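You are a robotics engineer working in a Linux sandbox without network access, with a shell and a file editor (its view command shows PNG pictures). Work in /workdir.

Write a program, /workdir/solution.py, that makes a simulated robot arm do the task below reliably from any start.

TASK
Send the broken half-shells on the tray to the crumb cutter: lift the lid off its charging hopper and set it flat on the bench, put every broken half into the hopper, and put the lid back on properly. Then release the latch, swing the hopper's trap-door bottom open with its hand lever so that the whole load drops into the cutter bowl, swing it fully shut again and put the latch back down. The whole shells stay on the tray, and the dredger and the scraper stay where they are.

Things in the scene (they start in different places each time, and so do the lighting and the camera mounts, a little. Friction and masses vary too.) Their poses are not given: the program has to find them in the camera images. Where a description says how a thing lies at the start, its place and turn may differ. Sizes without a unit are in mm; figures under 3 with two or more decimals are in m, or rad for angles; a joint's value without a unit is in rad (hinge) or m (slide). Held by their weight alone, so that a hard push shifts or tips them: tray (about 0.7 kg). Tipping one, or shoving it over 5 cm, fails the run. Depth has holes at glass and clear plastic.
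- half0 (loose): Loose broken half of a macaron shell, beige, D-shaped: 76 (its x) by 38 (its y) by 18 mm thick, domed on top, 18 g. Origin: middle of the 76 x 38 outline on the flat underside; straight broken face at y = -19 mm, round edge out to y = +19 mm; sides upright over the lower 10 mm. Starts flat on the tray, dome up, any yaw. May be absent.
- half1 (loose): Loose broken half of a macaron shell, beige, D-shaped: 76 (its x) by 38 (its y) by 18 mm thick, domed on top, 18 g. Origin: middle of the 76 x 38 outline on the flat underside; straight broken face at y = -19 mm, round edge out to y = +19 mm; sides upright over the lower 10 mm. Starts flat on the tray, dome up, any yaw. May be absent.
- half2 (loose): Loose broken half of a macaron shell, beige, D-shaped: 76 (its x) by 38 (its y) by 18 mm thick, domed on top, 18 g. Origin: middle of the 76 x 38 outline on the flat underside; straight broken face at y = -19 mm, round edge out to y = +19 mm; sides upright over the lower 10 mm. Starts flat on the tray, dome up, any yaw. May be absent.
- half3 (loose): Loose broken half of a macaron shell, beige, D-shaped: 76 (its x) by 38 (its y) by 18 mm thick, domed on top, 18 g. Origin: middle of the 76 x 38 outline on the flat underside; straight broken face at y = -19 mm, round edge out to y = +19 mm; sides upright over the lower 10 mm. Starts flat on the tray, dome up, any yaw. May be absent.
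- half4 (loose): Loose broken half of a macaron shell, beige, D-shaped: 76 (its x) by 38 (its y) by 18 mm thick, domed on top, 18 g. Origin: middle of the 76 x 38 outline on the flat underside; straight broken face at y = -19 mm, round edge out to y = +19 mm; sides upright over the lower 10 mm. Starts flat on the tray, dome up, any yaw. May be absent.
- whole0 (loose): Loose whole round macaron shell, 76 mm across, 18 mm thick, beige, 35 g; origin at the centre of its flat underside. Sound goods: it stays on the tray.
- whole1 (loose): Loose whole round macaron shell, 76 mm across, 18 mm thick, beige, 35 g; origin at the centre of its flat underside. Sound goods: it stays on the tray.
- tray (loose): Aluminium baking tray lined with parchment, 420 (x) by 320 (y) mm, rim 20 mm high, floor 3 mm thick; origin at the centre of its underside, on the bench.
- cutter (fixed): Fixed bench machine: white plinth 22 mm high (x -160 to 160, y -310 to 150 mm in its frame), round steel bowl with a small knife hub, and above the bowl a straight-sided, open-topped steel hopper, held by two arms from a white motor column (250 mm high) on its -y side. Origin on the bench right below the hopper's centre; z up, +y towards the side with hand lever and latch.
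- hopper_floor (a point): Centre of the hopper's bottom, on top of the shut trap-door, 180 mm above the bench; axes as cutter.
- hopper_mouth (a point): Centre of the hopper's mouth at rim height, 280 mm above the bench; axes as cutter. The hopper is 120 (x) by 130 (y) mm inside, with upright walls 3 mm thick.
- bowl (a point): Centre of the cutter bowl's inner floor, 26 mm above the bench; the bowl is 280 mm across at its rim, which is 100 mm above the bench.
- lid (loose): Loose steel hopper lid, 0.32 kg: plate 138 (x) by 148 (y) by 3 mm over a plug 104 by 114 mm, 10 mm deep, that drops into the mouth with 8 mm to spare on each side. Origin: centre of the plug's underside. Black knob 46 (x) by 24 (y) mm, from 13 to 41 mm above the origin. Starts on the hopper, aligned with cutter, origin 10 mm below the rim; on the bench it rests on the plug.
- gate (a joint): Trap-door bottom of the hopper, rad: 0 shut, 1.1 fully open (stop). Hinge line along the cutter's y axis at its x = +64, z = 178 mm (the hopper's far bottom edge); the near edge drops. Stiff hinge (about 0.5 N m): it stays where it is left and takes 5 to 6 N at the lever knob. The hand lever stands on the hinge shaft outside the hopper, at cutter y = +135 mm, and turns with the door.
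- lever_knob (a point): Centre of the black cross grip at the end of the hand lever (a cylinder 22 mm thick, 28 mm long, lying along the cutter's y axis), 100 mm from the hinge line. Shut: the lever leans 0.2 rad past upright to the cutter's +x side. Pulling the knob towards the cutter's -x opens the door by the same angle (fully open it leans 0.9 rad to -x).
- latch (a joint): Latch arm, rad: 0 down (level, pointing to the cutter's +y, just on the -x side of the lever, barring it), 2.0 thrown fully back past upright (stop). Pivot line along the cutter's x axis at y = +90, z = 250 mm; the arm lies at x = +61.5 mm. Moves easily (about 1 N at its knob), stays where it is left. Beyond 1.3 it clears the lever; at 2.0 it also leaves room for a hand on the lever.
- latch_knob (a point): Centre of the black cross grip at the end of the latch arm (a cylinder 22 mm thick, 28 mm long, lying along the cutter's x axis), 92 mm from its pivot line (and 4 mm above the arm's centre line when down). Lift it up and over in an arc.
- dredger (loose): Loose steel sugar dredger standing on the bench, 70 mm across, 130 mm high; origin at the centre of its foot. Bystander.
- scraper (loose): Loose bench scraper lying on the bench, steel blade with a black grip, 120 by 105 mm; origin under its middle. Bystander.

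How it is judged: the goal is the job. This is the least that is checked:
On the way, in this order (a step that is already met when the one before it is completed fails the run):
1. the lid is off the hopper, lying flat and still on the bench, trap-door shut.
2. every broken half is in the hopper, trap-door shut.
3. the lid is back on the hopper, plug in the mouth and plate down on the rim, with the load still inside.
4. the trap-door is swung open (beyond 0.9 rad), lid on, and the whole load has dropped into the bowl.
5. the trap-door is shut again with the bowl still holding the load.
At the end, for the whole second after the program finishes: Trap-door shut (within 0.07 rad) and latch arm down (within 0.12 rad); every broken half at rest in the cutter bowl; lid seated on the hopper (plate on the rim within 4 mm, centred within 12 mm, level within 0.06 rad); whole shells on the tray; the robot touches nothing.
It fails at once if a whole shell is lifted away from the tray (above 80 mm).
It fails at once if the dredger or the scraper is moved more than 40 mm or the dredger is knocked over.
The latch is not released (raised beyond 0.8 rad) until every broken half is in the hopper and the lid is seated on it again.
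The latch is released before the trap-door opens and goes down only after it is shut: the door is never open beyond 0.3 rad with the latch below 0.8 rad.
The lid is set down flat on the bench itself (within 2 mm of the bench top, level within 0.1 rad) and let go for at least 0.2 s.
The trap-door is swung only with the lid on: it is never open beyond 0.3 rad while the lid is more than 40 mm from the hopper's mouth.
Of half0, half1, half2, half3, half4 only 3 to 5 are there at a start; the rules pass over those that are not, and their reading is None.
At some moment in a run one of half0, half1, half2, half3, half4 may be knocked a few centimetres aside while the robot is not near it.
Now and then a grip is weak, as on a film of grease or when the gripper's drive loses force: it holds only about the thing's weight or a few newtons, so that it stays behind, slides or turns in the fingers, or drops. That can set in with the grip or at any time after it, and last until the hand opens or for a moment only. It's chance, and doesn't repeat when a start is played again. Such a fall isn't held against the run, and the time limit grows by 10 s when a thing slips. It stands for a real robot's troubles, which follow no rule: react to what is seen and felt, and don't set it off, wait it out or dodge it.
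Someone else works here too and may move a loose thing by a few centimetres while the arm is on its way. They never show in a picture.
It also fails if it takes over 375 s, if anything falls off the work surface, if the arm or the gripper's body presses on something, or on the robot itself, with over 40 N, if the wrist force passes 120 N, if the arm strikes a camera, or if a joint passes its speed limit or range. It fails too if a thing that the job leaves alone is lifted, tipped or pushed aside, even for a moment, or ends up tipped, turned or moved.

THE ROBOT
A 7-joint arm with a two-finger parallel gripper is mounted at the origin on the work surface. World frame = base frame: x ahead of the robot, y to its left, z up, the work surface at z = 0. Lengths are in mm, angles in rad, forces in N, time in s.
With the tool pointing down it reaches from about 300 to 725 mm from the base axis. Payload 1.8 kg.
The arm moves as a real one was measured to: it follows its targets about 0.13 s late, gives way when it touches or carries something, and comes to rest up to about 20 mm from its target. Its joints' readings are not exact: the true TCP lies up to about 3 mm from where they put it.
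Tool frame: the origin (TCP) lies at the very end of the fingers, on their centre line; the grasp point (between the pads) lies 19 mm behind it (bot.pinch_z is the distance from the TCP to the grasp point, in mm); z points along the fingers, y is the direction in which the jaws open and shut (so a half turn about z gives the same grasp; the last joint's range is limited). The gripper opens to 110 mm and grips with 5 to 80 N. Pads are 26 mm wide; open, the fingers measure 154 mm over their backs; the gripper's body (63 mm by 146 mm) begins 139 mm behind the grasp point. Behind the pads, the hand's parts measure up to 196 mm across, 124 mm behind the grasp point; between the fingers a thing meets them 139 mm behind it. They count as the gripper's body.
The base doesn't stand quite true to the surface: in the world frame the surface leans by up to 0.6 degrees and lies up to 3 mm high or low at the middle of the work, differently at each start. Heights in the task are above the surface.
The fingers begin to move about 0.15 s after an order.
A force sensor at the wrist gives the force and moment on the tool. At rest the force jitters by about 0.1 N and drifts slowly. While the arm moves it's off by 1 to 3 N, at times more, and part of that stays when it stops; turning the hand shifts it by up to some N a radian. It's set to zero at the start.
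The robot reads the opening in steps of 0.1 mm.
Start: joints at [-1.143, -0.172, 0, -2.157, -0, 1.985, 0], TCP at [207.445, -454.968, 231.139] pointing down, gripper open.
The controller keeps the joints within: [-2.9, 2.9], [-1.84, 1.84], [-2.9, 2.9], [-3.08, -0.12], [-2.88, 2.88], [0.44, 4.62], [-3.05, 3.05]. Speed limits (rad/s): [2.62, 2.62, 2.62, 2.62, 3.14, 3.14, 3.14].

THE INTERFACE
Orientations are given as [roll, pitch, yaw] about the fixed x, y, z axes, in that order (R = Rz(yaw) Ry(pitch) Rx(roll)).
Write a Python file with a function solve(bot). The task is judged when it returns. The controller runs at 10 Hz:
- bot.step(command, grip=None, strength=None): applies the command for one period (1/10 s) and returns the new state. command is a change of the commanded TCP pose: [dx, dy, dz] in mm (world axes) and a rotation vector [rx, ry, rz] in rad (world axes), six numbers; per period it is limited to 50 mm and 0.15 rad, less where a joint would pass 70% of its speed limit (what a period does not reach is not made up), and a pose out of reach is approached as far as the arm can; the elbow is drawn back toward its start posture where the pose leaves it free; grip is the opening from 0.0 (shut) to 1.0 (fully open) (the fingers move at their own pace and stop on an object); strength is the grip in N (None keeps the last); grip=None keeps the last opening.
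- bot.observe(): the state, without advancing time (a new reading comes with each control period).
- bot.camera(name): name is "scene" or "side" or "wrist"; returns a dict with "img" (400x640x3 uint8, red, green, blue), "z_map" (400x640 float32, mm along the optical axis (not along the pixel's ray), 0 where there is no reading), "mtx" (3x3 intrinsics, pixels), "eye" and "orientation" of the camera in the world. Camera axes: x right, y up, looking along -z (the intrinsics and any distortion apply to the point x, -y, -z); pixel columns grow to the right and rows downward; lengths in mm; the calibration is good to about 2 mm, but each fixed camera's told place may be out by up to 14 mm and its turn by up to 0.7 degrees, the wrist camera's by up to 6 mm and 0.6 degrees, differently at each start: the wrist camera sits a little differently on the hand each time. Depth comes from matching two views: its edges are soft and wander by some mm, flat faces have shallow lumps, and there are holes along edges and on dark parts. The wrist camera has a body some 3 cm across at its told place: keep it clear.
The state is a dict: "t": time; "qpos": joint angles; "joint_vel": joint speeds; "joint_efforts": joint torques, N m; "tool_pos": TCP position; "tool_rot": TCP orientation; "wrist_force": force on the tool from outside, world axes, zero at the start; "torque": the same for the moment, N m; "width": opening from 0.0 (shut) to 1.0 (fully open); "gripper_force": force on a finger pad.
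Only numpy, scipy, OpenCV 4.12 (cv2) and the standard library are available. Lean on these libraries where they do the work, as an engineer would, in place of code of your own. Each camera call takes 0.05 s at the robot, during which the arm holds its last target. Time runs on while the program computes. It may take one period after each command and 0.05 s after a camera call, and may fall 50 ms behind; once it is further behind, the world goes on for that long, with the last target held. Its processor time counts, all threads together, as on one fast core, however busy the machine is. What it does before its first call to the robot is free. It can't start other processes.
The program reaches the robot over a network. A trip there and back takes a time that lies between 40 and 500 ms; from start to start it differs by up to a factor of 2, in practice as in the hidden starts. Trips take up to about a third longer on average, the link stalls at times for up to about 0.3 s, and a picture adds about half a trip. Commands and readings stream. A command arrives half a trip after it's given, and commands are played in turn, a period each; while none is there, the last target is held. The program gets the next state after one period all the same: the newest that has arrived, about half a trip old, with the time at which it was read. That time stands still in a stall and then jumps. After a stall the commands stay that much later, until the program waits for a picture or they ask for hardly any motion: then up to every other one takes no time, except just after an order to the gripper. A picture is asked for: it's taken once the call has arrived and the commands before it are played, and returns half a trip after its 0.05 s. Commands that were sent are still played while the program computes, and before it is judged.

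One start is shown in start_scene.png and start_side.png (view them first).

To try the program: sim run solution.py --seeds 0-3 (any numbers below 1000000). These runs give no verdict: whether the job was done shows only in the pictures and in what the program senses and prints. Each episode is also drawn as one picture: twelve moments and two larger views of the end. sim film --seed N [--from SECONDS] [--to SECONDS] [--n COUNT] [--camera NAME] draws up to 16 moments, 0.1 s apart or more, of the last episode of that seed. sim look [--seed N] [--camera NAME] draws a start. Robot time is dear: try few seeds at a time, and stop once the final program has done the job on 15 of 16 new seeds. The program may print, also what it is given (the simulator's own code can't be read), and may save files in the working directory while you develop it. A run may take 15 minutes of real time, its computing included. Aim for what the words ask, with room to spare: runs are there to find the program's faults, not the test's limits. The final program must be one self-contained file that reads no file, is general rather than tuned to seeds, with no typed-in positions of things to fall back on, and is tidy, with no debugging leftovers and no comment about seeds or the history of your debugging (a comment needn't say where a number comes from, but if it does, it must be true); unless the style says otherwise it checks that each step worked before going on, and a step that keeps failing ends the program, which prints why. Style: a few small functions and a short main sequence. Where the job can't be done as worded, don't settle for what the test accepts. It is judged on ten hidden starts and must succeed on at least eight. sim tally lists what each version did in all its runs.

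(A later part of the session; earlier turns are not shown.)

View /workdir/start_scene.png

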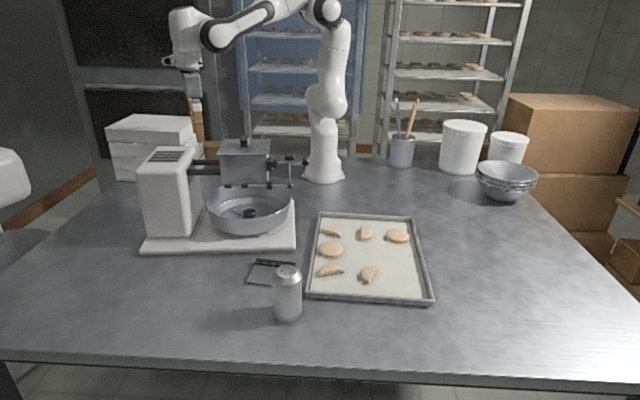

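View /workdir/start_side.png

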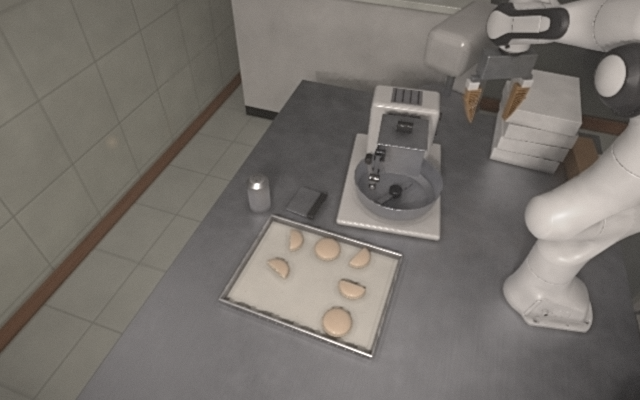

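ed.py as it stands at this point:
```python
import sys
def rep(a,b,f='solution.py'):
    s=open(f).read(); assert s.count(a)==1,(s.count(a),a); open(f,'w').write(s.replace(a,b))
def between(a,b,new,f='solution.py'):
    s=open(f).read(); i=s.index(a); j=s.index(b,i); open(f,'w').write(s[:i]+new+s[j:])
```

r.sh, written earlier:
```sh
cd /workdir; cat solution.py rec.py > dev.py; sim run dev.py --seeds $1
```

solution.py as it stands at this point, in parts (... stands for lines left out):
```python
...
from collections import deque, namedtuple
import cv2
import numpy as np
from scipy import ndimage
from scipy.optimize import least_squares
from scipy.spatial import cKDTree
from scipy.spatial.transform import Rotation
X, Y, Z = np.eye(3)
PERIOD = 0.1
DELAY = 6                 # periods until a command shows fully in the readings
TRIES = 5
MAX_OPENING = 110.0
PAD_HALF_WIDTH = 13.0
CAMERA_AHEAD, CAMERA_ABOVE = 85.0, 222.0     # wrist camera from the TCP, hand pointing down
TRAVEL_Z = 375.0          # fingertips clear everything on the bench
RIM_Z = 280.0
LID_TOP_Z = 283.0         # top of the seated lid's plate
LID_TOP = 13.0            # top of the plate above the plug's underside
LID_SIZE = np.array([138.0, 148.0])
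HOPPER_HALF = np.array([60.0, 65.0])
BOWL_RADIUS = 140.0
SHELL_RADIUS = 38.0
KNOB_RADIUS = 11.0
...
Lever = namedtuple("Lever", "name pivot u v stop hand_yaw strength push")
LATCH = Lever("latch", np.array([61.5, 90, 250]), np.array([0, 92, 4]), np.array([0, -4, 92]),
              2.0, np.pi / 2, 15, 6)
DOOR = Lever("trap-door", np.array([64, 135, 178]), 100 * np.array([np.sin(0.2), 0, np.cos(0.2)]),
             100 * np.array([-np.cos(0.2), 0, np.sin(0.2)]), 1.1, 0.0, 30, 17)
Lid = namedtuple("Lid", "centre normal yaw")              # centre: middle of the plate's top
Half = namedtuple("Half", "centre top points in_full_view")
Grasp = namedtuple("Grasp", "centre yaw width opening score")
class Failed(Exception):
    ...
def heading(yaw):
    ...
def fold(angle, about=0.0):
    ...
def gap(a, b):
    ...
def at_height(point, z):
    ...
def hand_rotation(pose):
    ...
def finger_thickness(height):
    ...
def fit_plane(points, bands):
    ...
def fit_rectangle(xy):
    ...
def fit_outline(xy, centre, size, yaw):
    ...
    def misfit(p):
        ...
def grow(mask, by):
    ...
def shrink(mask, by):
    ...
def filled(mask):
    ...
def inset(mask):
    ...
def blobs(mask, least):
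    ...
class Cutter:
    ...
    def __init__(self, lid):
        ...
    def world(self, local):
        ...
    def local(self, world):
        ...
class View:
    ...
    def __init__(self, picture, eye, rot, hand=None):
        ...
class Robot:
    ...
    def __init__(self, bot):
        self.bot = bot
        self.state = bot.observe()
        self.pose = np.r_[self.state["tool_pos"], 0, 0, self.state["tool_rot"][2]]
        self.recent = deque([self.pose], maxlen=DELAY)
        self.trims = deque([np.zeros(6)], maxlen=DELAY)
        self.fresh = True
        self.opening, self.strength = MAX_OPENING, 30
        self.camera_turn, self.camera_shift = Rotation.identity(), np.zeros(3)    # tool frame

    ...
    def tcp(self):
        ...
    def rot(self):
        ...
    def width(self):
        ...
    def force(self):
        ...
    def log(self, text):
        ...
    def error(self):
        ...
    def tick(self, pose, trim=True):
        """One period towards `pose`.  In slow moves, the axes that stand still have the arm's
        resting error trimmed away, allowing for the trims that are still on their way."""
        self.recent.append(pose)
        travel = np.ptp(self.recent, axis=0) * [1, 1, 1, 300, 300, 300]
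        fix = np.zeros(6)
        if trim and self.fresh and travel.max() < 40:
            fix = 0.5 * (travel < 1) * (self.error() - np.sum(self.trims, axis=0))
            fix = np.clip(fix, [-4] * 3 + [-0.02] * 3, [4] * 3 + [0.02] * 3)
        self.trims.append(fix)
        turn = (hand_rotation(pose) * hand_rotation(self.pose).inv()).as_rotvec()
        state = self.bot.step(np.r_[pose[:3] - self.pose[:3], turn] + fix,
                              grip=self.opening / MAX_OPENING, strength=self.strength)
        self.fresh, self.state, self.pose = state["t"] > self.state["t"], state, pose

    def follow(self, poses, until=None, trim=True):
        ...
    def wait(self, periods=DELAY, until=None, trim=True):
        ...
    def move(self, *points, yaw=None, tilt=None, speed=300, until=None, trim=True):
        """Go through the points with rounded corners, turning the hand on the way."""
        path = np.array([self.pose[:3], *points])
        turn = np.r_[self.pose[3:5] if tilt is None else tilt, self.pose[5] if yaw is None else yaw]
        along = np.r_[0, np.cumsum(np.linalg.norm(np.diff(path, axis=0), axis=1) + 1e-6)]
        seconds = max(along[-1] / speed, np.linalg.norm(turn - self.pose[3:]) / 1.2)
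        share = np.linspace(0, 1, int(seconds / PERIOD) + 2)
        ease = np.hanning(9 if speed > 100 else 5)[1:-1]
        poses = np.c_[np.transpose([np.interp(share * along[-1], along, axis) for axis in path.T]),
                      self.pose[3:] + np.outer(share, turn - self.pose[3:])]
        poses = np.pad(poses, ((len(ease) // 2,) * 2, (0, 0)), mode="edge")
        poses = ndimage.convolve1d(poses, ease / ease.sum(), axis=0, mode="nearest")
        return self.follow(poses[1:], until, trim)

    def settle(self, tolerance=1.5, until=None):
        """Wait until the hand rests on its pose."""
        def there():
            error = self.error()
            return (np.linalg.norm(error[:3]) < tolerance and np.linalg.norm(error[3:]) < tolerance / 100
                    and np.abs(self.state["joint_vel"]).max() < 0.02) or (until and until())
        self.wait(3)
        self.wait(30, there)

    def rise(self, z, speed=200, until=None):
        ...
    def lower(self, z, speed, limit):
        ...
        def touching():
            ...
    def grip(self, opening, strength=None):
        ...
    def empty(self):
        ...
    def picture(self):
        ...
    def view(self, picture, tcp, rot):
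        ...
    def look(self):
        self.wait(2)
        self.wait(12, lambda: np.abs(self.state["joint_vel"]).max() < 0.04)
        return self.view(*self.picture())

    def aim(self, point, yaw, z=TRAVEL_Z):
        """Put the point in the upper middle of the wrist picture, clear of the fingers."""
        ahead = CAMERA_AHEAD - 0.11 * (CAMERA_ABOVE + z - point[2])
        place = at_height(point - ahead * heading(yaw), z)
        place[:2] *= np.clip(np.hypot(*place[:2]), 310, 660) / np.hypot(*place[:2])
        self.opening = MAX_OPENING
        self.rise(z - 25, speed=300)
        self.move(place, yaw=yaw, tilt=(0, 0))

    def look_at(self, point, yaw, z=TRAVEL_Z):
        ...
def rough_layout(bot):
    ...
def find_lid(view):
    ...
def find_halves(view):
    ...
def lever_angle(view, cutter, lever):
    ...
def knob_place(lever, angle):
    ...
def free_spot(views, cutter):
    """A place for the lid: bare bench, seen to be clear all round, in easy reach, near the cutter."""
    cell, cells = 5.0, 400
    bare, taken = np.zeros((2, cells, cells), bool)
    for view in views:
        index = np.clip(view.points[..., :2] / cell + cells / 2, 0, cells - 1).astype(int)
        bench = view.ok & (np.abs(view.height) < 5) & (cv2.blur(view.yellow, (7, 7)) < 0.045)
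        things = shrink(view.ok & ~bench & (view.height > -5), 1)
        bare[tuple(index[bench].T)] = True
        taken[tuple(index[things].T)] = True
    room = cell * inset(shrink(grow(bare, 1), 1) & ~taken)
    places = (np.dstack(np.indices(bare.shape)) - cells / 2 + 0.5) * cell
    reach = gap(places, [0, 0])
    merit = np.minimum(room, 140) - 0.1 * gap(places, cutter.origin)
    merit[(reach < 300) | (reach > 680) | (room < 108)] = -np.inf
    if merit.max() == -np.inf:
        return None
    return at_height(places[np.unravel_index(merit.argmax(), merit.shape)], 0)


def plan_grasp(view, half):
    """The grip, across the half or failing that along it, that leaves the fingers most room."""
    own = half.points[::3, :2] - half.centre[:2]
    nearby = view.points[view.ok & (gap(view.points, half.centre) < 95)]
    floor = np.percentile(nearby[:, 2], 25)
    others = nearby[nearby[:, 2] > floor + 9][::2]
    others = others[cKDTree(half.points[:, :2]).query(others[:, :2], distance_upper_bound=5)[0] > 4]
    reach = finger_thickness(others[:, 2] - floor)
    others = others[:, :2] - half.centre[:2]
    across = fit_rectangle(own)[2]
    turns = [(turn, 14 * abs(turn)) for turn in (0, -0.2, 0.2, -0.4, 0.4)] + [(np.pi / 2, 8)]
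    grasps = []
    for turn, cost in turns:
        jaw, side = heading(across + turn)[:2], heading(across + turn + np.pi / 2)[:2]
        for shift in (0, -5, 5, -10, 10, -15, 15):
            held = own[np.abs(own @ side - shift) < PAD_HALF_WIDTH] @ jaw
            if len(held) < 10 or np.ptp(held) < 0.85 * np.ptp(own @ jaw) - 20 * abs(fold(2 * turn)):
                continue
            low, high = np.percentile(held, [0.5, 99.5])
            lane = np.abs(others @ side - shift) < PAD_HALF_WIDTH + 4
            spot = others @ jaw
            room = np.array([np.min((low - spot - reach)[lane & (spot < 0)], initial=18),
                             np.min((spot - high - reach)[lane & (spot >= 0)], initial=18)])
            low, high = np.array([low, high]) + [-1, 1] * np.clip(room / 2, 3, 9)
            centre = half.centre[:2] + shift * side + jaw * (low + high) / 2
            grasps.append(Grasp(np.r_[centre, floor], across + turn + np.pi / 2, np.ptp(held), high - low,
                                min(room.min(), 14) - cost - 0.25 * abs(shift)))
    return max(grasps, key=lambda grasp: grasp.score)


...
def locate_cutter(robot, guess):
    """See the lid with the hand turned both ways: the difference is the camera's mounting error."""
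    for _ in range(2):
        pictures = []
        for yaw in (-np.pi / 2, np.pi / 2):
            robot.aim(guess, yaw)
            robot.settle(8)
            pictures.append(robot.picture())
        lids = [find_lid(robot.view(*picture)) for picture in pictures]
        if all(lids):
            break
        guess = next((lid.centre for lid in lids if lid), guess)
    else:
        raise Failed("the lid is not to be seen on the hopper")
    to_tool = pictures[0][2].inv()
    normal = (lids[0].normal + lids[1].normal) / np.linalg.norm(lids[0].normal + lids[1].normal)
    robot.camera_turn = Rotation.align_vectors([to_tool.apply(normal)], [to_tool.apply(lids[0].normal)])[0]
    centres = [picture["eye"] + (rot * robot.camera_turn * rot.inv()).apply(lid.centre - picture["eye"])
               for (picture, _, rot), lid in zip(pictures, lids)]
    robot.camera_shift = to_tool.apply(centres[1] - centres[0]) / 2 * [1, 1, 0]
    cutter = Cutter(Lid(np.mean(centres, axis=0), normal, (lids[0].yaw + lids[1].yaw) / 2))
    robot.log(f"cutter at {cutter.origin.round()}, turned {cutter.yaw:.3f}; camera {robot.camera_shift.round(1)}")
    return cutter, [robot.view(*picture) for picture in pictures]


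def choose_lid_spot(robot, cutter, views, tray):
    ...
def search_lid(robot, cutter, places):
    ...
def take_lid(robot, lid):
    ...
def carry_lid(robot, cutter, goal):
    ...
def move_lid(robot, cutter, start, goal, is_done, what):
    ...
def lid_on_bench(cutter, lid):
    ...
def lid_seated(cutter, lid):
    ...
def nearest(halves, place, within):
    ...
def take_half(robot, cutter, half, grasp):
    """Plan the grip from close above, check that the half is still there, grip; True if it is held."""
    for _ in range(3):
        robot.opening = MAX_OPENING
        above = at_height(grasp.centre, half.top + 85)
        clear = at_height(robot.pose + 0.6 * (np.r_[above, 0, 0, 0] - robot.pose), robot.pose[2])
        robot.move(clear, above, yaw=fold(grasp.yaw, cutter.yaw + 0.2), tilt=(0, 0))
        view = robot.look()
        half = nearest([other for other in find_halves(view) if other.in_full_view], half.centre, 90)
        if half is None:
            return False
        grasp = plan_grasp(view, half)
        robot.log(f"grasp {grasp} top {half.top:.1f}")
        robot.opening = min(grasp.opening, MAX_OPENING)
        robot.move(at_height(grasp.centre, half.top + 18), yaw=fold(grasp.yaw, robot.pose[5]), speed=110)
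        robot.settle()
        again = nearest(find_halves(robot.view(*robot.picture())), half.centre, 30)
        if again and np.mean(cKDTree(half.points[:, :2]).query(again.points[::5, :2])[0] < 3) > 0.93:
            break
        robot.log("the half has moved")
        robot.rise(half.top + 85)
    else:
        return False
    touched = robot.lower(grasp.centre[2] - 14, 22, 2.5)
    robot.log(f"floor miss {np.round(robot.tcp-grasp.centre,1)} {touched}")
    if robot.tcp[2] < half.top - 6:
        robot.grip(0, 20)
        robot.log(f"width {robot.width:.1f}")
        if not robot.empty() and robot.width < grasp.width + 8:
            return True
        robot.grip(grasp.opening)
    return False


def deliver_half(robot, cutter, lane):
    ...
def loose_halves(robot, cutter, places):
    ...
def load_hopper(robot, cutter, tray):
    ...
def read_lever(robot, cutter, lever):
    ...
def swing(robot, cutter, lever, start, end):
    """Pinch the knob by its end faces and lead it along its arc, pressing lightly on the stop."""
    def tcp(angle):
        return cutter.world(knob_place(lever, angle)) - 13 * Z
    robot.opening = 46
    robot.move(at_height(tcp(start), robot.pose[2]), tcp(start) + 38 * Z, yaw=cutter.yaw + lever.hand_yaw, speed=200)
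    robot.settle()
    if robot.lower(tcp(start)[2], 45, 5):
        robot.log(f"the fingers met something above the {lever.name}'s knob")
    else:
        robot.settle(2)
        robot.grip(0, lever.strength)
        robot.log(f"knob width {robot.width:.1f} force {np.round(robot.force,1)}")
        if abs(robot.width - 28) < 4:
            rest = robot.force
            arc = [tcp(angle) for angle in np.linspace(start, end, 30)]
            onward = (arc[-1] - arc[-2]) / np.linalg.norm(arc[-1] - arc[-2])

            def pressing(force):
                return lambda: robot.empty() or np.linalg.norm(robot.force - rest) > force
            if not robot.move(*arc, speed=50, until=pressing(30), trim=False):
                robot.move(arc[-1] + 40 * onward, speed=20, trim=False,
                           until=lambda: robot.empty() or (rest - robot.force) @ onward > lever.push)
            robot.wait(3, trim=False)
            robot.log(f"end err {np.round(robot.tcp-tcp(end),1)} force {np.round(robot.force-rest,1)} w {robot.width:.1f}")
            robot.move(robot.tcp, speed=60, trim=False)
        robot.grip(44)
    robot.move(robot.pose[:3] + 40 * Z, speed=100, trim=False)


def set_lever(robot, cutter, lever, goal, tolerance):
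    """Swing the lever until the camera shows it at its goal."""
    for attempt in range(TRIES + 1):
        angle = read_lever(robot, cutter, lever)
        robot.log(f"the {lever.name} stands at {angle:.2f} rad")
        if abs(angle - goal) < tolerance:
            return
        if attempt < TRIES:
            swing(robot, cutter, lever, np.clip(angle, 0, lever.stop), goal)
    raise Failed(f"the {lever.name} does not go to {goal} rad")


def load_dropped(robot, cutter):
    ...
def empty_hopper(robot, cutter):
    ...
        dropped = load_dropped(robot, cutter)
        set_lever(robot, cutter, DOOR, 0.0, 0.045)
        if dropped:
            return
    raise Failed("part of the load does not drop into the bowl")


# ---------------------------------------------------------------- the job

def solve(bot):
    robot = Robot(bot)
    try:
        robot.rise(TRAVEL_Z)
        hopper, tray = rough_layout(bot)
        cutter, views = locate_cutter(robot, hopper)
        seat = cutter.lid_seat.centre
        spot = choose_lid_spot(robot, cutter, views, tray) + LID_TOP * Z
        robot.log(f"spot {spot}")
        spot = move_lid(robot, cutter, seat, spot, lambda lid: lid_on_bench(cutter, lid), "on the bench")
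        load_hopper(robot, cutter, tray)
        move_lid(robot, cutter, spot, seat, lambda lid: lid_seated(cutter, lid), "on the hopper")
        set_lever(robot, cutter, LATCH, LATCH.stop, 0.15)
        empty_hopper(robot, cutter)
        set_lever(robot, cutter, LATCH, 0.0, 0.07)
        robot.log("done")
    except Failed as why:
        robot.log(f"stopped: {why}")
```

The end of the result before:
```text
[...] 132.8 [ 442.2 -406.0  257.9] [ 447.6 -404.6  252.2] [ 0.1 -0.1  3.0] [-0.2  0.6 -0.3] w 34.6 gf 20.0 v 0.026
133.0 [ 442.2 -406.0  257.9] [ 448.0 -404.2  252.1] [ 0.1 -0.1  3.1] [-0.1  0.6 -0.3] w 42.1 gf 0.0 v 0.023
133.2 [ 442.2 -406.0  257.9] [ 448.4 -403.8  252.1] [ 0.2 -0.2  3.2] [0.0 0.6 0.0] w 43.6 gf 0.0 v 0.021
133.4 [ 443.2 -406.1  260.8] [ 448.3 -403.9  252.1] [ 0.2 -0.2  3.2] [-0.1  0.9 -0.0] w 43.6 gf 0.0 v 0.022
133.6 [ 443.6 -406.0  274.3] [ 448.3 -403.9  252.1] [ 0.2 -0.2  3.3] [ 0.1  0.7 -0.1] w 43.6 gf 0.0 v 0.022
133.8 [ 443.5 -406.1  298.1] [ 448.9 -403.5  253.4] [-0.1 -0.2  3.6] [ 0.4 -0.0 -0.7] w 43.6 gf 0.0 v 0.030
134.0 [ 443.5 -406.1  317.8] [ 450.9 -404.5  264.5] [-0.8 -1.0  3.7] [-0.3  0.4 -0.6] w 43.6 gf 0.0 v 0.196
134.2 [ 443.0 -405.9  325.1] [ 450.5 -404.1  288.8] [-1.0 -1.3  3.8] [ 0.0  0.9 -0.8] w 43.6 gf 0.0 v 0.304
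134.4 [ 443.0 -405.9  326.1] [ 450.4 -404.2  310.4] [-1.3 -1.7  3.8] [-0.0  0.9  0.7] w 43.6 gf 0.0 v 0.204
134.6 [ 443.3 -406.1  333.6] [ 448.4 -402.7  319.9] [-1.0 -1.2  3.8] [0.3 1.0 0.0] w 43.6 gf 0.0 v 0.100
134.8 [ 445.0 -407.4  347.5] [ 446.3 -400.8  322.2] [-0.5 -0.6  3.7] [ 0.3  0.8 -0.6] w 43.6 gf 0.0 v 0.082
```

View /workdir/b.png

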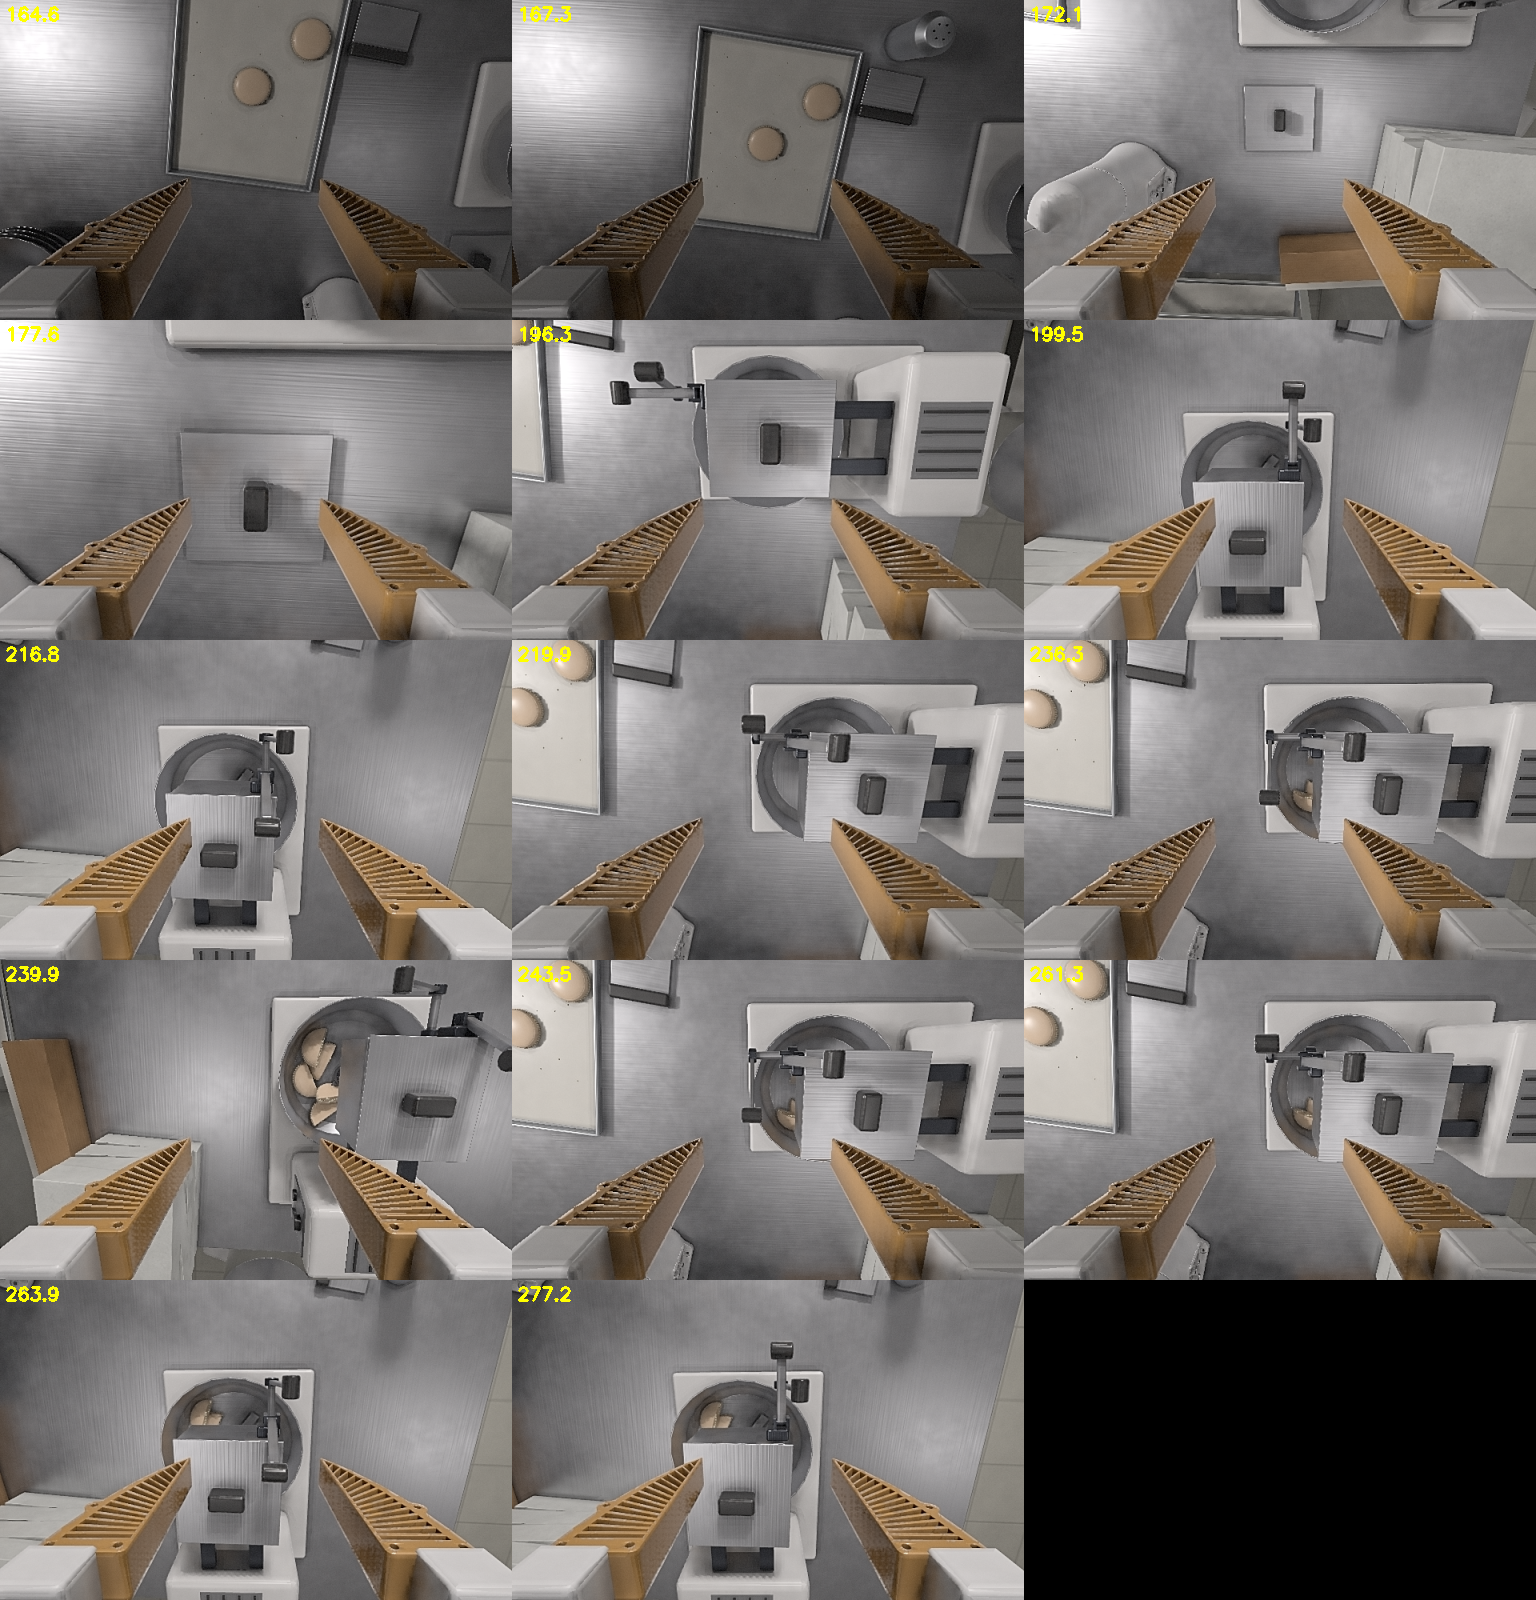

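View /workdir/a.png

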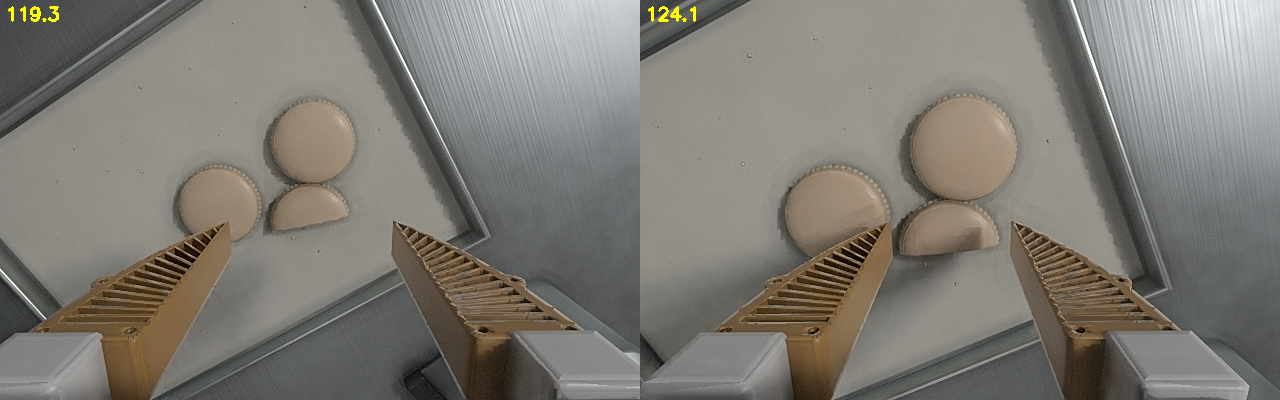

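```bash
cd /workdir; cat > lib.py <<'E'
import pickle,time,numpy as np,cv2
from solution import *
np.set_printoptions(suppress=True,precision=3,linewidth=170)
def load(f):
    S,C=pickle.load(open(f,'rb'))
    class B:
        def observe(s): return C[0]['state']
    r=Robot(B());W=[c for c in C if c['name']=='wrist'];it=iter(W)
    pic=lambda c:(c,c['state']['tool_pos'],Rotation.from_euler('xyz',c['state']['tool_rot']))
    r.aim=lambda *a,**k:None;r.settle=lambda *a,**k:None;r.picture=lambda:pic(next(it))
    cu,_=locate_cutter(r,np.zeros(3))
    return S,W,cu,lambda c:r.view(*pic(c))
E
cat > t2.py <<'E'
from lib import *
from scipy.optimize import least_squares
for f in ('d/r_36168.pkl','d/r_40676.pkl'):
    S,W,cu,V=load(f)
    u=np.array([s[0][:3] for s in S]);y=np.diff([s[2]['tool_pos'] for s in S],axis=0);u=u[1:]
    A=np.stack([np.roll(u,k,0).ravel() for k in range(10)],1);print('FIR',np.linalg.lstsq(A,y.ravel(),rcond=None)[0])
    for c in W[:3]+W[-10:]:
        v=V(c);o=[]
        for lv in (LATCH,DOOR):
            try:a=lever_angle(v,cu,lv)
            except Failed: continue
            k=knob_place(lv,a);P=cu.local(v.points[v.ok])-k;ax=np.cross(lv.u,lv.v);ax=ax/np.linalg.norm(ax);P=P[(np.linalg.norm(P,axis=1)<22)&(P[:,2]>3)]
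            o.append((round(a,2),len(P),np.percentile(P,[2,98],axis=0).mean(0)[:2].round(1),np.percentile(P[:,2],90).round(1)))
        l=find_lid(v)
        print(round(c['state']['t']),c['state']['tool_rot'][2].round(1),*o,l and (cu.local(l.centre).round(1),round(l.yaw-cu.yaw,3)))
# linear loop study
h=np.array([.05,.25,.5,.35,.05,-.12,-.08])
for g,N,w in [(.5,6,1),(.12,1,0),(.18,1,0),(.25,4,1),(.3,3,1),(.4,3,1),(.3,4,.6),(.25,5,.4),(.3,5,.5)]:
    o=[]
    for d in (0,1,2,3):
        fx=[0]*20;e=[]
        for t in range(40):
            yv=np.dot(np.cumsum(fx)[::-1][d:d+7],h);e.append(1-yv);fx.append(g*(e[-1]-w*sum(fx[-N:])))
        e=np.array(e);o.append((int(np.max(np.nonzero(abs(e)>.15))),round(float(e.min()),2)))
    print(g,N,w,o)
E
python3 t2.py
```

```text
   1.6 s  cutter at [ 383. -293.    2.], turned 0.144; camera [ 0.4  2.5 -0. ]
FIR [-0.098  0.172  0.24   0.316  0.267  0.141  0.013 -0.025 -0.039  0.006]
7 -1.6 (np.float64(-0.02), 335, array([-0.9,  0.3]), np.float64(12.0)) (np.float64(0.0), 401, array([-1.7,  0.4]), np.float64(10.4)) (array([  0. ,  -0. , 282.9]), np.float64(-0.001))
14 1.6 (array([  0. ,  -0. , 283.1]), np.float64(0.001))
16 0.2 (np.float64(-0.01), 648, array([ 0.5, -0.4]), np.float64(11.7)) (np.float64(0.0), 825, array([-0.2,  0.1]), np.float64(11.0)) (array([  0. ,  -0.3, 283.3]), np.float64(-0.002))
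173 0.1 (np.float64(-0.01), 654, array([ 0.3, -1. ]), np.float64(11.9)) (np.float64(0.0), 706, array([-1.4,  0.7]), np.float64(10.9)) (array([  3.9,  -2.9, 283.3]), np.float64(0.005))
176 1.7 (np.float64(-0.01), 569, array([-0. ,  1.7]), np.float64(11.6)) (np.float64(-0.01), 483, array([-1.2,  2.1]), np.float64(10.8)) (array([  4. ,  -2.3, 282.4]), np.float64(0.003))
192 1.7 (np.float64(2.0), 621, array([-0.1,  2.3]), np.float64(10.6)) (np.float64(-0.01), 526, array([-1. ,  2.4]), np.float64(10.5)) (array([  3.5,  -2.5, 282.3]), np.float64(0.002))
194 0.2 (np.float64(2.0), 820, array([0.1, 1.6]), np.float64(10.7)) (np.float64(0.0), 636, array([0. , 1.9]), np.float64(10.9)) (array([  4.5,  -3.1, 282.7]), np.float64(-0.004))
212 0.1 (np.float64(2.0), 896, array([-0.2,  2.1]), np.float64(10.3)) (np.float64(1.11), 343, array([1.1, 1.7]), np.float64(11.0)) (array([  4.4,  -2.7, 282.5]), np.float64(0.004))
215 1.7 (np.float64(1.09), 616, array([-1.9,  1.6]), np.float64(11.0)) (array([  3.6,  -2.5, 284. ]), np.float64(-0.004))
219 0.1 (np.float64(2.0), 840, array([-0.3,  1.5]), np.float64(10.8)) (np.float64(1.11), 366, array([1.4, 0.8]), np.float64(11.3)) (array([  4.7,  -3.1, 282.9]), np.float64(0.007))
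236 0.1 (np.float64(2.0), 858, array([-0.2,  2.7]), np.float64(10.3)) (np.float64(-0.01), 545, array([-0.5,  1.9]), np.float64(10.8)) (array([  4.4,  -2.6, 282.3]), np.float64(0.003))
238 1.7 (np.float64(2.0), 674, array([-0.4,  2.2]), np.float64(10.2)) (np.float64(-0.02), 425, array([-2. ,  1.6]), np.float64(10.7)) (array([  3.8,  -1.9, 282.2]), np.float64(-0.001))
256 1.7 (np.float64(-0.01), 457, array([0.7, 1.6]), np.float64(11.3)) (np.float64(-0.02), 506, array([-1.9,  1.7]), np.float64(10.6)) (array([  4.2,  -2. , 282.2]), np.float64(-0.002))
   1.6 s  cutter at [ 451. -382.   -4.], turned 0.035; camera [ 3.3 -1.8 -0. ]
FIR [-0.094  0.152  0.243  0.323  0.269  0.149  0.033 -0.041 -0.044  0.004]
7 -1.6 (np.float64(-0.01), 337, array([-3.6, -2.4]), np.float64(11.2)) (np.float64(0.01), 419, array([-1.3, -0. ]), np.float64(10.6)) (array([ -0. ,  -0. , 282.9]), np.float64(0.004))
11 1.6 (np.float64(0.02), 338, array([-1. , -7.5]), np.float64(10.3)) (array([  0.1,  -0. , 283.1]), np.float64(-0.004))
14 0.1 (np.float64(-0.01), 493, array([-2.2, -1.1]), np.float64(11.6)) (np.float64(0.02), 716, array([ 0.2, -0.2]), np.float64(10.5)) (array([  0.8,   0.1, 283.3]), np.float64(0.006))
196 0.0 (np.float64(-0.01), 497, array([-1.9, -1.7]), np.float64(11.3)) (np.float64(0.03), 642, array([-0.4, -1.4]), np.float64(10.7)) (array([  3.2,  -1.3, 283.3]), np.float64(-0.005))
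200 1.6 (np.float64(-0.01), 490, array([-3.5,  0.5]), np.float64(11.6)) (np.float64(0.03), 510, array([-0.9,  1. ]), np.float64(10.1)) (array([  2.9,  -0.5, 282.7]), np.float64(-0.012))
217 1.6 (np.float64(2.0), 611, array([-2.7,  1.7]), np.float64(10.4)) (np.float64(0.03), 522, array([-0.1,  0.8]), np.float64(10.4)) (array([  2.3,  -1.9, 282.7]), np.float64(-0.014))
220 0.0 (np.float64(2.0), 788, array([-1.7,  2.1]), np.float64(10.6)) (np.float64(0.03), 525, array([-0.8,  0.7]), np.float64(10.5)) (array([  3.1,  -2.4, 282.7]), np.float64(-0.025))
236 0.0 (np.float64(2.0), 801, array([-2. ,  1.3]), np.float64(10.7)) (np.float64(1.11), 373, array([-1. , -0.2]), np.float64(11.5)) (array([  2.8,  -2.5, 282.8]), np.float64(-0.022))
240 1.6 (np.float64(1.1), 640, array([-3.4, -1.2]), np.float64(11.9)) (array([  1.9,  -3.8, 284. ]), np.float64(-0.01))
244 0.0 (np.float64(2.0), 735, array([-2.7,  1.1]), np.float64(10.7)) (np.float64(1.12), 339, array([-0.1,  1.2]), np.float64(12.3)) (array([  2.8,  -2.2, 282.9]), np.float64(-0.023))
261 0.0 (np.float64(2.0), 813, array([-2.1,  1.9]), np.float64(10.5)) (np.float64(0.04), 583, array([-0.,  1.]), np.float64(10.4)) (array([  2.9,  -2.2, 282.8]), np.float64(-0.019))
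264 1.6 (np.float64(2.0), 559, array([-2.6,  2.7]), np.float64(10.4)) (np.float64(0.03), 518, array([-1.3,  0.9]), np.float64(10.3)) (array([  2.4,  -2.3, 282.7]), np.float64(-0.02))
277 1.6 (np.float64(0.0), 475, array([-2.5,  0.1]), np.float64(11.1)) (np.float64(0.02), 505, array([-2.2,  1.4]), np.float64(10.3)) (array([  1.8,  -1.9, 282.7]), np.float64(-0.024))
0.5 6 1 [(39, -1.6), (39, -1.81), (39, -0.37), (15, -0.09)]
0.12 1 0 [(13, 0.0), (11, 0.0), (11, -0.02), (11, -0.12)]
0.18 1 0 [(7, 0.0), (7, -0.1), (16, -0.27), (29, -0.45)]
0.25 4 1 [(14, 0.01), (13, 0.0), (10, 0.0), (10, -0.02)]
0.3 3 1 [(10, 0.0), (7, 0.0), (7, -0.06), (16, -0.22)]
0.4 3 1 [(9, 0.0), (5, 0.0), (6, -0.14), (16, -0.35)]
0.3 4 0.6 [(10, 0.0), (6, -0.0), (6, -0.14), (15, -0.33)]
0.25 5 0.4 [(11, 0.0), (6, -0.01), (11, -0.16), (16, -0.32)]
0.3 5 0.5 [(11, -0.01), (13, -0.05), (10, -0.18), (15, -0.32)]
```

```bash
cd /workdir; python3 - <<'E'
from ed import *
rep("self.trims = deque([np.zeros(6)], maxlen=DELAY)","self.trims = deque([np.zeros(6)], maxlen=DELAY // 2)")
rep("fix = 0.5 * (travel","fix = 0.35 * (travel")
rep('''        poses = np.pad(''','''        reach = gap(poses, [0, 0])
        poses[:, :2] *= np.maximum(1, min(MIN_REACH, reach[0], reach[-1]) / reach)[:, None]    # skirt the base
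        poses = np.pad(''')
rep("RIM_Z = 280.0","MIN_REACH, MAX_REACH = 300.0, 680.0\nRIM_Z = 280.0")
rep("np.clip(np.hypot(*place[:2]), 310, 660) / np.hypot(*place[:2])","np.clip(gap(place, [0, 0]), MIN_REACH, MAX_REACH) / gap(place, [0, 0])")
rep("def settle(self, tolerance=1.5","def settle(self, tolerance=2.0")
rep("np.linalg.norm(error[3:]) < tolerance / 100","np.linalg.norm(error[3:]) < tolerance / 130")
rep('''.max() < 0.02) or''','''.max() < 0.04) or''')
rep('''        self.wait(2)
        self.wait(12, lambda: np.abs(self.state["joint_vel"]).max() < 0.04)
''','''        self.wait(2, trim=False)
        self.wait(12, lambda: np.abs(self.state["joint_vel"]).max() < 0.05, trim=False)
''')
rep('''            robot.aim(guess, yaw)
            robot.settle(8)
''','''            robot.aim(guess, yaw)
            robot.wait(8, trim=False)
''')
rep("bare, taken = np.zeros((2, cells, cells), bool)","bare, taken, tall = np.zeros((3, cells, cells), bool)")
rep('''    room = cell * inset(shrink(grow(bare, 1), 1) & ~taken)
''','''        tall[tuple(index[things & (view.height > 120)].T)] = True
    room = cell * inset(shrink(grow(bare, 1), 1) & ~taken & ~grow(tall, 6))
''')
rep("merit = np.minimum(room, 140)","merit = np.minimum(room, 135)")
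rep("(reach < 300) | (reach > 680) | (room < 108)","(reach < MIN_REACH) | (reach > MAX_REACH) | (places[..., 0] < 0) | (room < 110)")
between("    turns = [(turn, 14","            low, high = np.percentile",'''    turns = [(turn, 14 * abs(turn)) for turn in (0, -0.2, 0.2, -0.4, 0.4)]
    turns += [(np.pi / 2 + turn, 7 + 5 * abs(turn)) for turn in (0, -0.25, 0.25, -0.5, 0.5)]
    grasps = []
    for turn, cost in turns:
        jaw, side = heading(across + turn)[:2], heading(across + turn + np.pi / 2)[:2]
        for shift in np.arange(-16, 17, 4):
            held = own[np.abs(own @ side - shift) < PAD_HALF_WIDTH] @ jaw
            if len(held) < 10 or (turn > 1 and np.ptp(held) < np.ptp(own @ jaw) - 2):
                continue
''')
rep("- cost - 0.25 * abs(shift)","- cost - (0.1 if turn > 1 else 0.25) * abs(shift)")
between("def set_lever","# ---------------------------------------------------------------- the job",'''def set_lever(robot, cutter, lever, angle, goal, tolerance):
    """Swing the lever from `angle` until the camera shows it at its goal; returns that reading."""
    for _ in range(TRIES):
        swing(robot, cutter, lever, np.clip(angle, 0, lever.stop), goal)
        angle = read_lever(robot, cutter, lever)
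        robot.log(f"the {lever.name} stands at {angle:.2f} rad")
        if abs(angle - goal) < tolerance:
            return angle
    raise Failed(f"the {lever.name} does not go to {goal:.2f} rad")


def load_dropped(robot, cutter):
    """True if the bowl holds shells and none lies where the open door would scoop it up."""
    view = robot.look_at(cutter.world([-270, -20, 100]), cutter.yaw + np.pi / 2, TRAVEL_Z - 10)
    points = cutter.local(view.points[shrink(view.beige, 1) & (view.height > 25) & (view.height < 160)])
    points = points[gap(points, [0, 0]) < BOWL_RADIUS]
    back, down = DOOR.pivot[0] - points[:, 0], DOOR.pivot[2] - points[:, 2]
    swept = (np.hypot(back, down) < 125) & (np.arctan2(down, back) < 1.0) & (np.abs(points[:, 1]) < HOPPER_HALF[1])
    robot.log(f"bowl {len(points)} swept {swept.sum()} {np.percentile(points,[1,50,99],axis=0).round().tolist()}")
    return len(points) > 300 and swept.sum() < 100


def empty_hopper(robot, cutter):
    """Open and shut the trap-door, again if part of the load hangs back."""
    shut = read_lever(robot, cutter, DOOR)
    for _ in range(3):
        angle = set_lever(robot, cutter, DOOR, shut, DOOR.stop, 0.12)
        dropped = load_dropped(robot, cutter)
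        set_lever(robot, cutter, DOOR, angle, np.clip(shut, -0.03, 0.03), 0.035)
        if dropped:
            return
    raise Failed("part of the load does not drop into the bowl")


''')
rep('''        set_lever(robot, cutter, LATCH, LATCH.stop, 0.15)
''','''        thrown = set_lever(robot, cutter, LATCH, 0.0, LATCH.stop, 0.12)
''')
rep("set_lever(robot, cutter, LATCH, 0.0, 0.07)","set_lever(robot, cutter, LATCH, thrown, 0.0, 0.07)\n        move_lid(robot, cutter, seat, seat, lambda lid: lid_seated(cutter, lid), \"on the hopper\")")
rep('''    robot.move(at_height(tcp(start), robot.pose[2]), tcp''','''    robot.move(at_height(tcp(start), robot.pose[2]), tcp''')
rep("speed=200)\n    robot.settle()","speed=250)\n    robot.settle()")
rep('''robot.log(f"grasp {grasp} top {half.top:.1f}")''','''robot.log(f"grasp {grasp.centre.round()} w {grasp.width:.0f} o {grasp.opening:.0f} s {grasp.score:.1f} top {half.top:.1f}")''')
rep("r.aim=lambda *a,**k:None;","r.aim=r.wait=lambda *a,**k:None;","lib.py")
E
time sh r.sh 3-6
```

```text
seed 3: ran (204.82 s, 1.0 s of it while the program computed)
  peaks (forces smoothed over 0.04 s; joint_speed as a share of its limit): {'wrist_N': 15.33, 'joint_speed': 0.49}; upsets: ['half3 knocked at 53.8 s']
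  printed:
       8.8 s  cutter at [ 421. -390.   -3.], turned 0.088; camera [-1.9 -2.3 -0. ]
       8.8 s  spot [ 112.5 -337.5   13. ]
      17.4 s  plate miss -3.7 True
      26.1 s  lid down [ 0.9 -1.6 -8.9]
      30.6 s  the lid is on the bench [ 3.9 -3.  -5.6] [-0.022 -0.003  1.   ]
      34.7 s  2 halves to fetch
      37.3 s  grasp [660.  19.   4.] w 39 o 56 s 14.0 top 21.6
      42.6 s  floor miss [-0.1  0.2 -2.9] True
      43.2 s  width 35.2
      52.2 s  half 1 is in the hopper
      57.3 s  grasp [446. 122.   2.] w 37 o 55 s 14.0 top 19.7
      63.0 s  floor miss [ 0.8  0.1 -3.9] True
      63.6 s  width 35.2
      74.2 s  half 2 is in the hopper
      79.0 s  1 halves to fetch
      82.2 s  grasp [663. 125.   4.] w 37 o 55 s 14.0 top 22.0
      87.6 s  floor miss [ 0.2  0.2 -3.5] True
      88.2 s  width 35.2
      98.6 s  half 3 is in the hopper
     116.6 s  plate miss -3.6 True
     126.5 s  lid down [ 0.8 -2.5 -3.4]
     130.5 s  the lid is on the hopper [ 2.  -2.5  0.3] [-0.016 -0.003  1.   ]
     137.1 s  knob width 26.2 force [-2.   0.4  0.3]
     142.4 s  end err [-0.8 -4.4 -0.7] force [-2.5  4.8  5.6] w 26.2
     146.3 s  the latch stands at 2.01 rad
     153.6 s  knob width 25.7 force [-1.2  0.5  0.9]
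     158.6 s  end err [-2.5  1.  -1.9] force [ 3.2  2.6 14. ] w 25.7
     163.3 s  the trap-door stands at 1.11 rad
     165.9 s  bowl 2891 swept 0 [[-125.0, -69.0, 29.0], [-70.0, 27.0, 43.0], [-4.0, 84.0, 47.0]]
     174.9 s  knob width 25.7 force [-1.6  2.7  1.9]
     179.9 s  end err [ 3.4 -0.2 -1.4] force [-11.9  -1.4   5.2] w 25.7
     184.8 s  the trap-door stands at -0.01 rad
     190.9 s  knob width 26.1 force [-0.8 -0.6  0.2]
     196.2 s  end err [ 0.1  3.4 -3.1] force [-1.9  2.1  9. ] w 26.3
     200.7 s  the latch stands at -0.01 rad
     203.3 s  the lid is on the hopper [ 1.7 -3.8  0.2] [-0.016 -0.003  1.   ]
     203.3 s  done
    saved d/r_45023.pkl
seed 4: ran (254.51 s, 1.09 s of it while the program computed)
  peaks (forces smoothed over 0.04 s; joint_speed as a share of its limit): {'wrist_N': 14.53, 'joint_speed': 0.46}
  printed:
       9.8 s  cutter at [ 464. -204.    1.], turned 0.101; camera [-3.1 -2.1 -0. ]
       9.8 s  spot [ 162.5 -257.5   13. ]
      18.2 s  plate miss 2.2 True
      26.0 s  lid down [ 0.1 -2.3  5.2]
      31.3 s  the lid is on the bench [ 4.2 -3.6  3.8] [-0.004  0.003  1.   ]
      35.8 s  4 halves to fetch
      39.5 s  grasp [422. 203.   4.] w 39 o 55 s 14.0 top 21.1
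      44.6 s  floor miss [0.3 0.  1.9] True
      45.2 s  width 35.2
      55.6 s  half 1 is in the hopper
      60.5 s  grasp [630. 186.   3.] w 39 o 56 s 14.0 top 20.2
      65.9 s  floor miss [0.3 0.3 1.8] True
      66.5 s  width 34.7
      75.9 s  half 2 is in the hopper
      81.3 s  grasp [438. 315.   4.] w 37 o 54 s 14.0 top 20.8
      86.3 s  floor miss [ 0.4 -1.6  1.5] True
      86.9 s  width 34.6
      97.4 s  half 3 is in the hopper
     102.6 s  grasp [539. 306.   3.] w 37 o 54 s 14.0 top 20.3
     107.5 s  floor miss [0.3 0.4 1.7] True
     108.2 s  width 34.7
     118.8 s  half 4 is in the hopper
     126.2 s  1 halves to fetch
     128.6 s  grasp [643. 288.   3.] w 37 o 55 s 14.0 top 20.1
     134.2 s  floor miss [1.  0.6 1.7] True
     134.8 s  width 34.7
     144.6 s  half 5 is in the hopper
     163.5 s  plate miss 1.6 True
     173.4 s  lid down [ 3.6 -1.5  1.4]
     177.0 s  the lid is on the hopper [ 3.3 -0.8  0.2] [-0.    -0.001  1.   ]
     184.5 s  knob width 26.1 force [2.  1.1 0.2]
     190.2 s  end err [ 1.6 -2.9  1. ] force [1.7 6.3 5.7] w 26.1
     193.7 s  the latch stands at 1.97 rad
     202.1 s  knob width 25.1 force [-0.4  0.4  1.1]
     207.1 s  end err [-2.6  0.6 -2.2] force [ 2.6  0.3 12.9] w 25.1
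     211.9 s  the trap-door stands at 1.11 rad
     215.6 s  bowl 5642 swept 0 [[-120.0, -114.0, 29.0], [-73.0, 5.0, 45.0], [-2.0, 89.0, 75.0]]
     223.8 s  knob width 25.1 force [0.2 0.3 1.2]
     228.9 s  end err [ 2.4  1.5 -3.6] force [-8.9 -0.8  6.1] w 25.0
     234.2 s  the trap-door stands at -0.02 rad
     240.3 s  knob width 26.1 force [ 2.6  0.8 -0.2]
     245.6 s  end err [ 0.   0.2 -2.6] force [-2.9  0.5  9.7] w 26.1
     250.3 s  the latch stands at -0.01 rad
     253.0 s  the lid is on the hopper [ 3.2 -2.   0.1] [-0.001 -0.001  1.   ]
     253.0 s  done
    saved d/r_36417.pkl
seed 5: ran (199.02 s, 0.72 s of it while the program computed)
  peaks (forces smoothed over 0.04 s; joint_speed as a share of its limit): {'wrist_N': 15.94, 'joint_speed': 0.45}; upsets: ['half4 knocked at 64.4 s']
  printed:
       9.4 s  cutter at [ 574. -260.   -7.], turned -0.108; camera [-5.8 -2.8 -0. ]
       9.4 s  spot [ 267.5 -212.5   13. ]
      17.6 s  plate miss 2.2 True
      25.9 s  lid down [ 0.3 -2.7 -3.5]
      30.2 s  the lid is on the bench [ 2.9 -1.2 -7.5] [-0.007 -0.009  1.   ]
      34.3 s  3 halves to fetch
      36.8 s  grasp [483. 232.   1.] w 39 o 56 s 14.0 top 18.3
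      41.8 s  floor miss [ 0.4 -0.2  2.1] True
      42.4 s  width 35.5
      52.1 s  half 1 is in the hopper
      57.4 s  grasp [379. 231.   1.] w 38 o 55 s 14.0 top 18.4
      62.3 s  floor miss [0.4 0.1 2.2] True
      62.9 s  width 35.2
      73.1 s  half 2 is in the hopper
      78.6 s  grasp [511. 291.   1.] w 38 o 55 s 14.0 top 18.9
      83.7 s  floor miss [0.8 0.7 2.4] True
      84.3 s  width 35.2
      93.9 s  half 3 is in the hopper
     111.1 s  plate miss 1.4 True
     119.1 s  lid down [ 3.  -2.4  2. ]
     122.6 s  the lid is on the hopper [ 2.3 -1.8  0.3] [-0.005 -0.009  1.   ]
     128.9 s  knob width 26.1 force [-0.4 -1.5 -0.3]
     134.8 s  end err [ 0.2 -4.2  0.9] force [3.4 5.8 5.8] w 26.1
     139.1 s  the latch stands at 1.97 rad
     146.2 s  knob width 25.1 force [-0.8 -1.4 -0.1]
     151.2 s  end err [-2.6 -1.8 -1.7] force [ 3.2 -1.3 12.5] w 25.1
     155.7 s  the trap-door stands at 1.11 rad
     159.3 s  bowl 2059 swept 2 [[-101.0, -137.0, 29.0], [-24.0, 16.0, 42.0], [10.0, 89.0, 93.0]]
     167.3 s  knob width 25.1 force [-2.  -1.5  0.9]
     172.4 s  end err [ 1.6 -1.3 -0.7] force [-13.1   1.3   6.4] w 25.1
     177.3 s  the trap-door stands at 0.00 rad
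     185.6 s  knob width 26.1 force [-1.  -1.4  0.3]
     190.6 s  end err [ 0.2  0.3 -2.2] force [-2.6  0.4  5.8] w 26.1
     195.1 s  the latch stands at -0.01 rad
     197.6 s  the lid is on the hopper [ 1.2 -5.2  0.3] [-0.005 -0.009  1.   ]
     197.6 s  done
    saved d/r_33065.pkl
seed 6: ran (118.41 s, 0.79 s of it while the program computed)
  peaks (forces smoothed over 0.04 s; joint_speed as a share of its limit): {'wrist_N': 9.99, 'joint_speed': 0.38}; upsets: ['half0 knocked at 21.8 s']
  printed:
       8.9 s  cutter at [ 442. -322.    9.], turned -0.191; camera [-1.7 -3.5 -0. ]
       8.9 s  spot [ 127.5 -322.5   13. ]
      17.6 s  plate miss -6.6 True
      26.7 s  lid down [ 1.2 -1.9  4.5]
      38.5 s  plate miss -6.6 True
      48.2 s  lid down [ 0.4 -2.3  4.3]
      59.9 s  plate miss -6.6 True
      69.6 s  lid down [ 0.9 -2.5  4.4]
      81.2 s  plate miss -6.6 True
      90.6 s  lid down [ 1.1 -2.   4.4]
     102.8 s  plate miss -6.6 True
     112.6 s  lid down [ 0.8 -2.   4.3]
     117.0 s  stopped: the lid could not be put on the bench
    saved d/r_46199.pkl
seed 3 drawn, picture: /workdir/pics/film_9_3.png
seed 4 drawn, picture: /workdir/pics/film_9_4.png
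seed 5 drawn, picture: /workdir/pics/film_9_5.png
seed 6 drawn, picture: /workdir/pics/film_9_6.png
4 run

real	5m38.096s
user	0m0.043s
sys	0m0.000s
```

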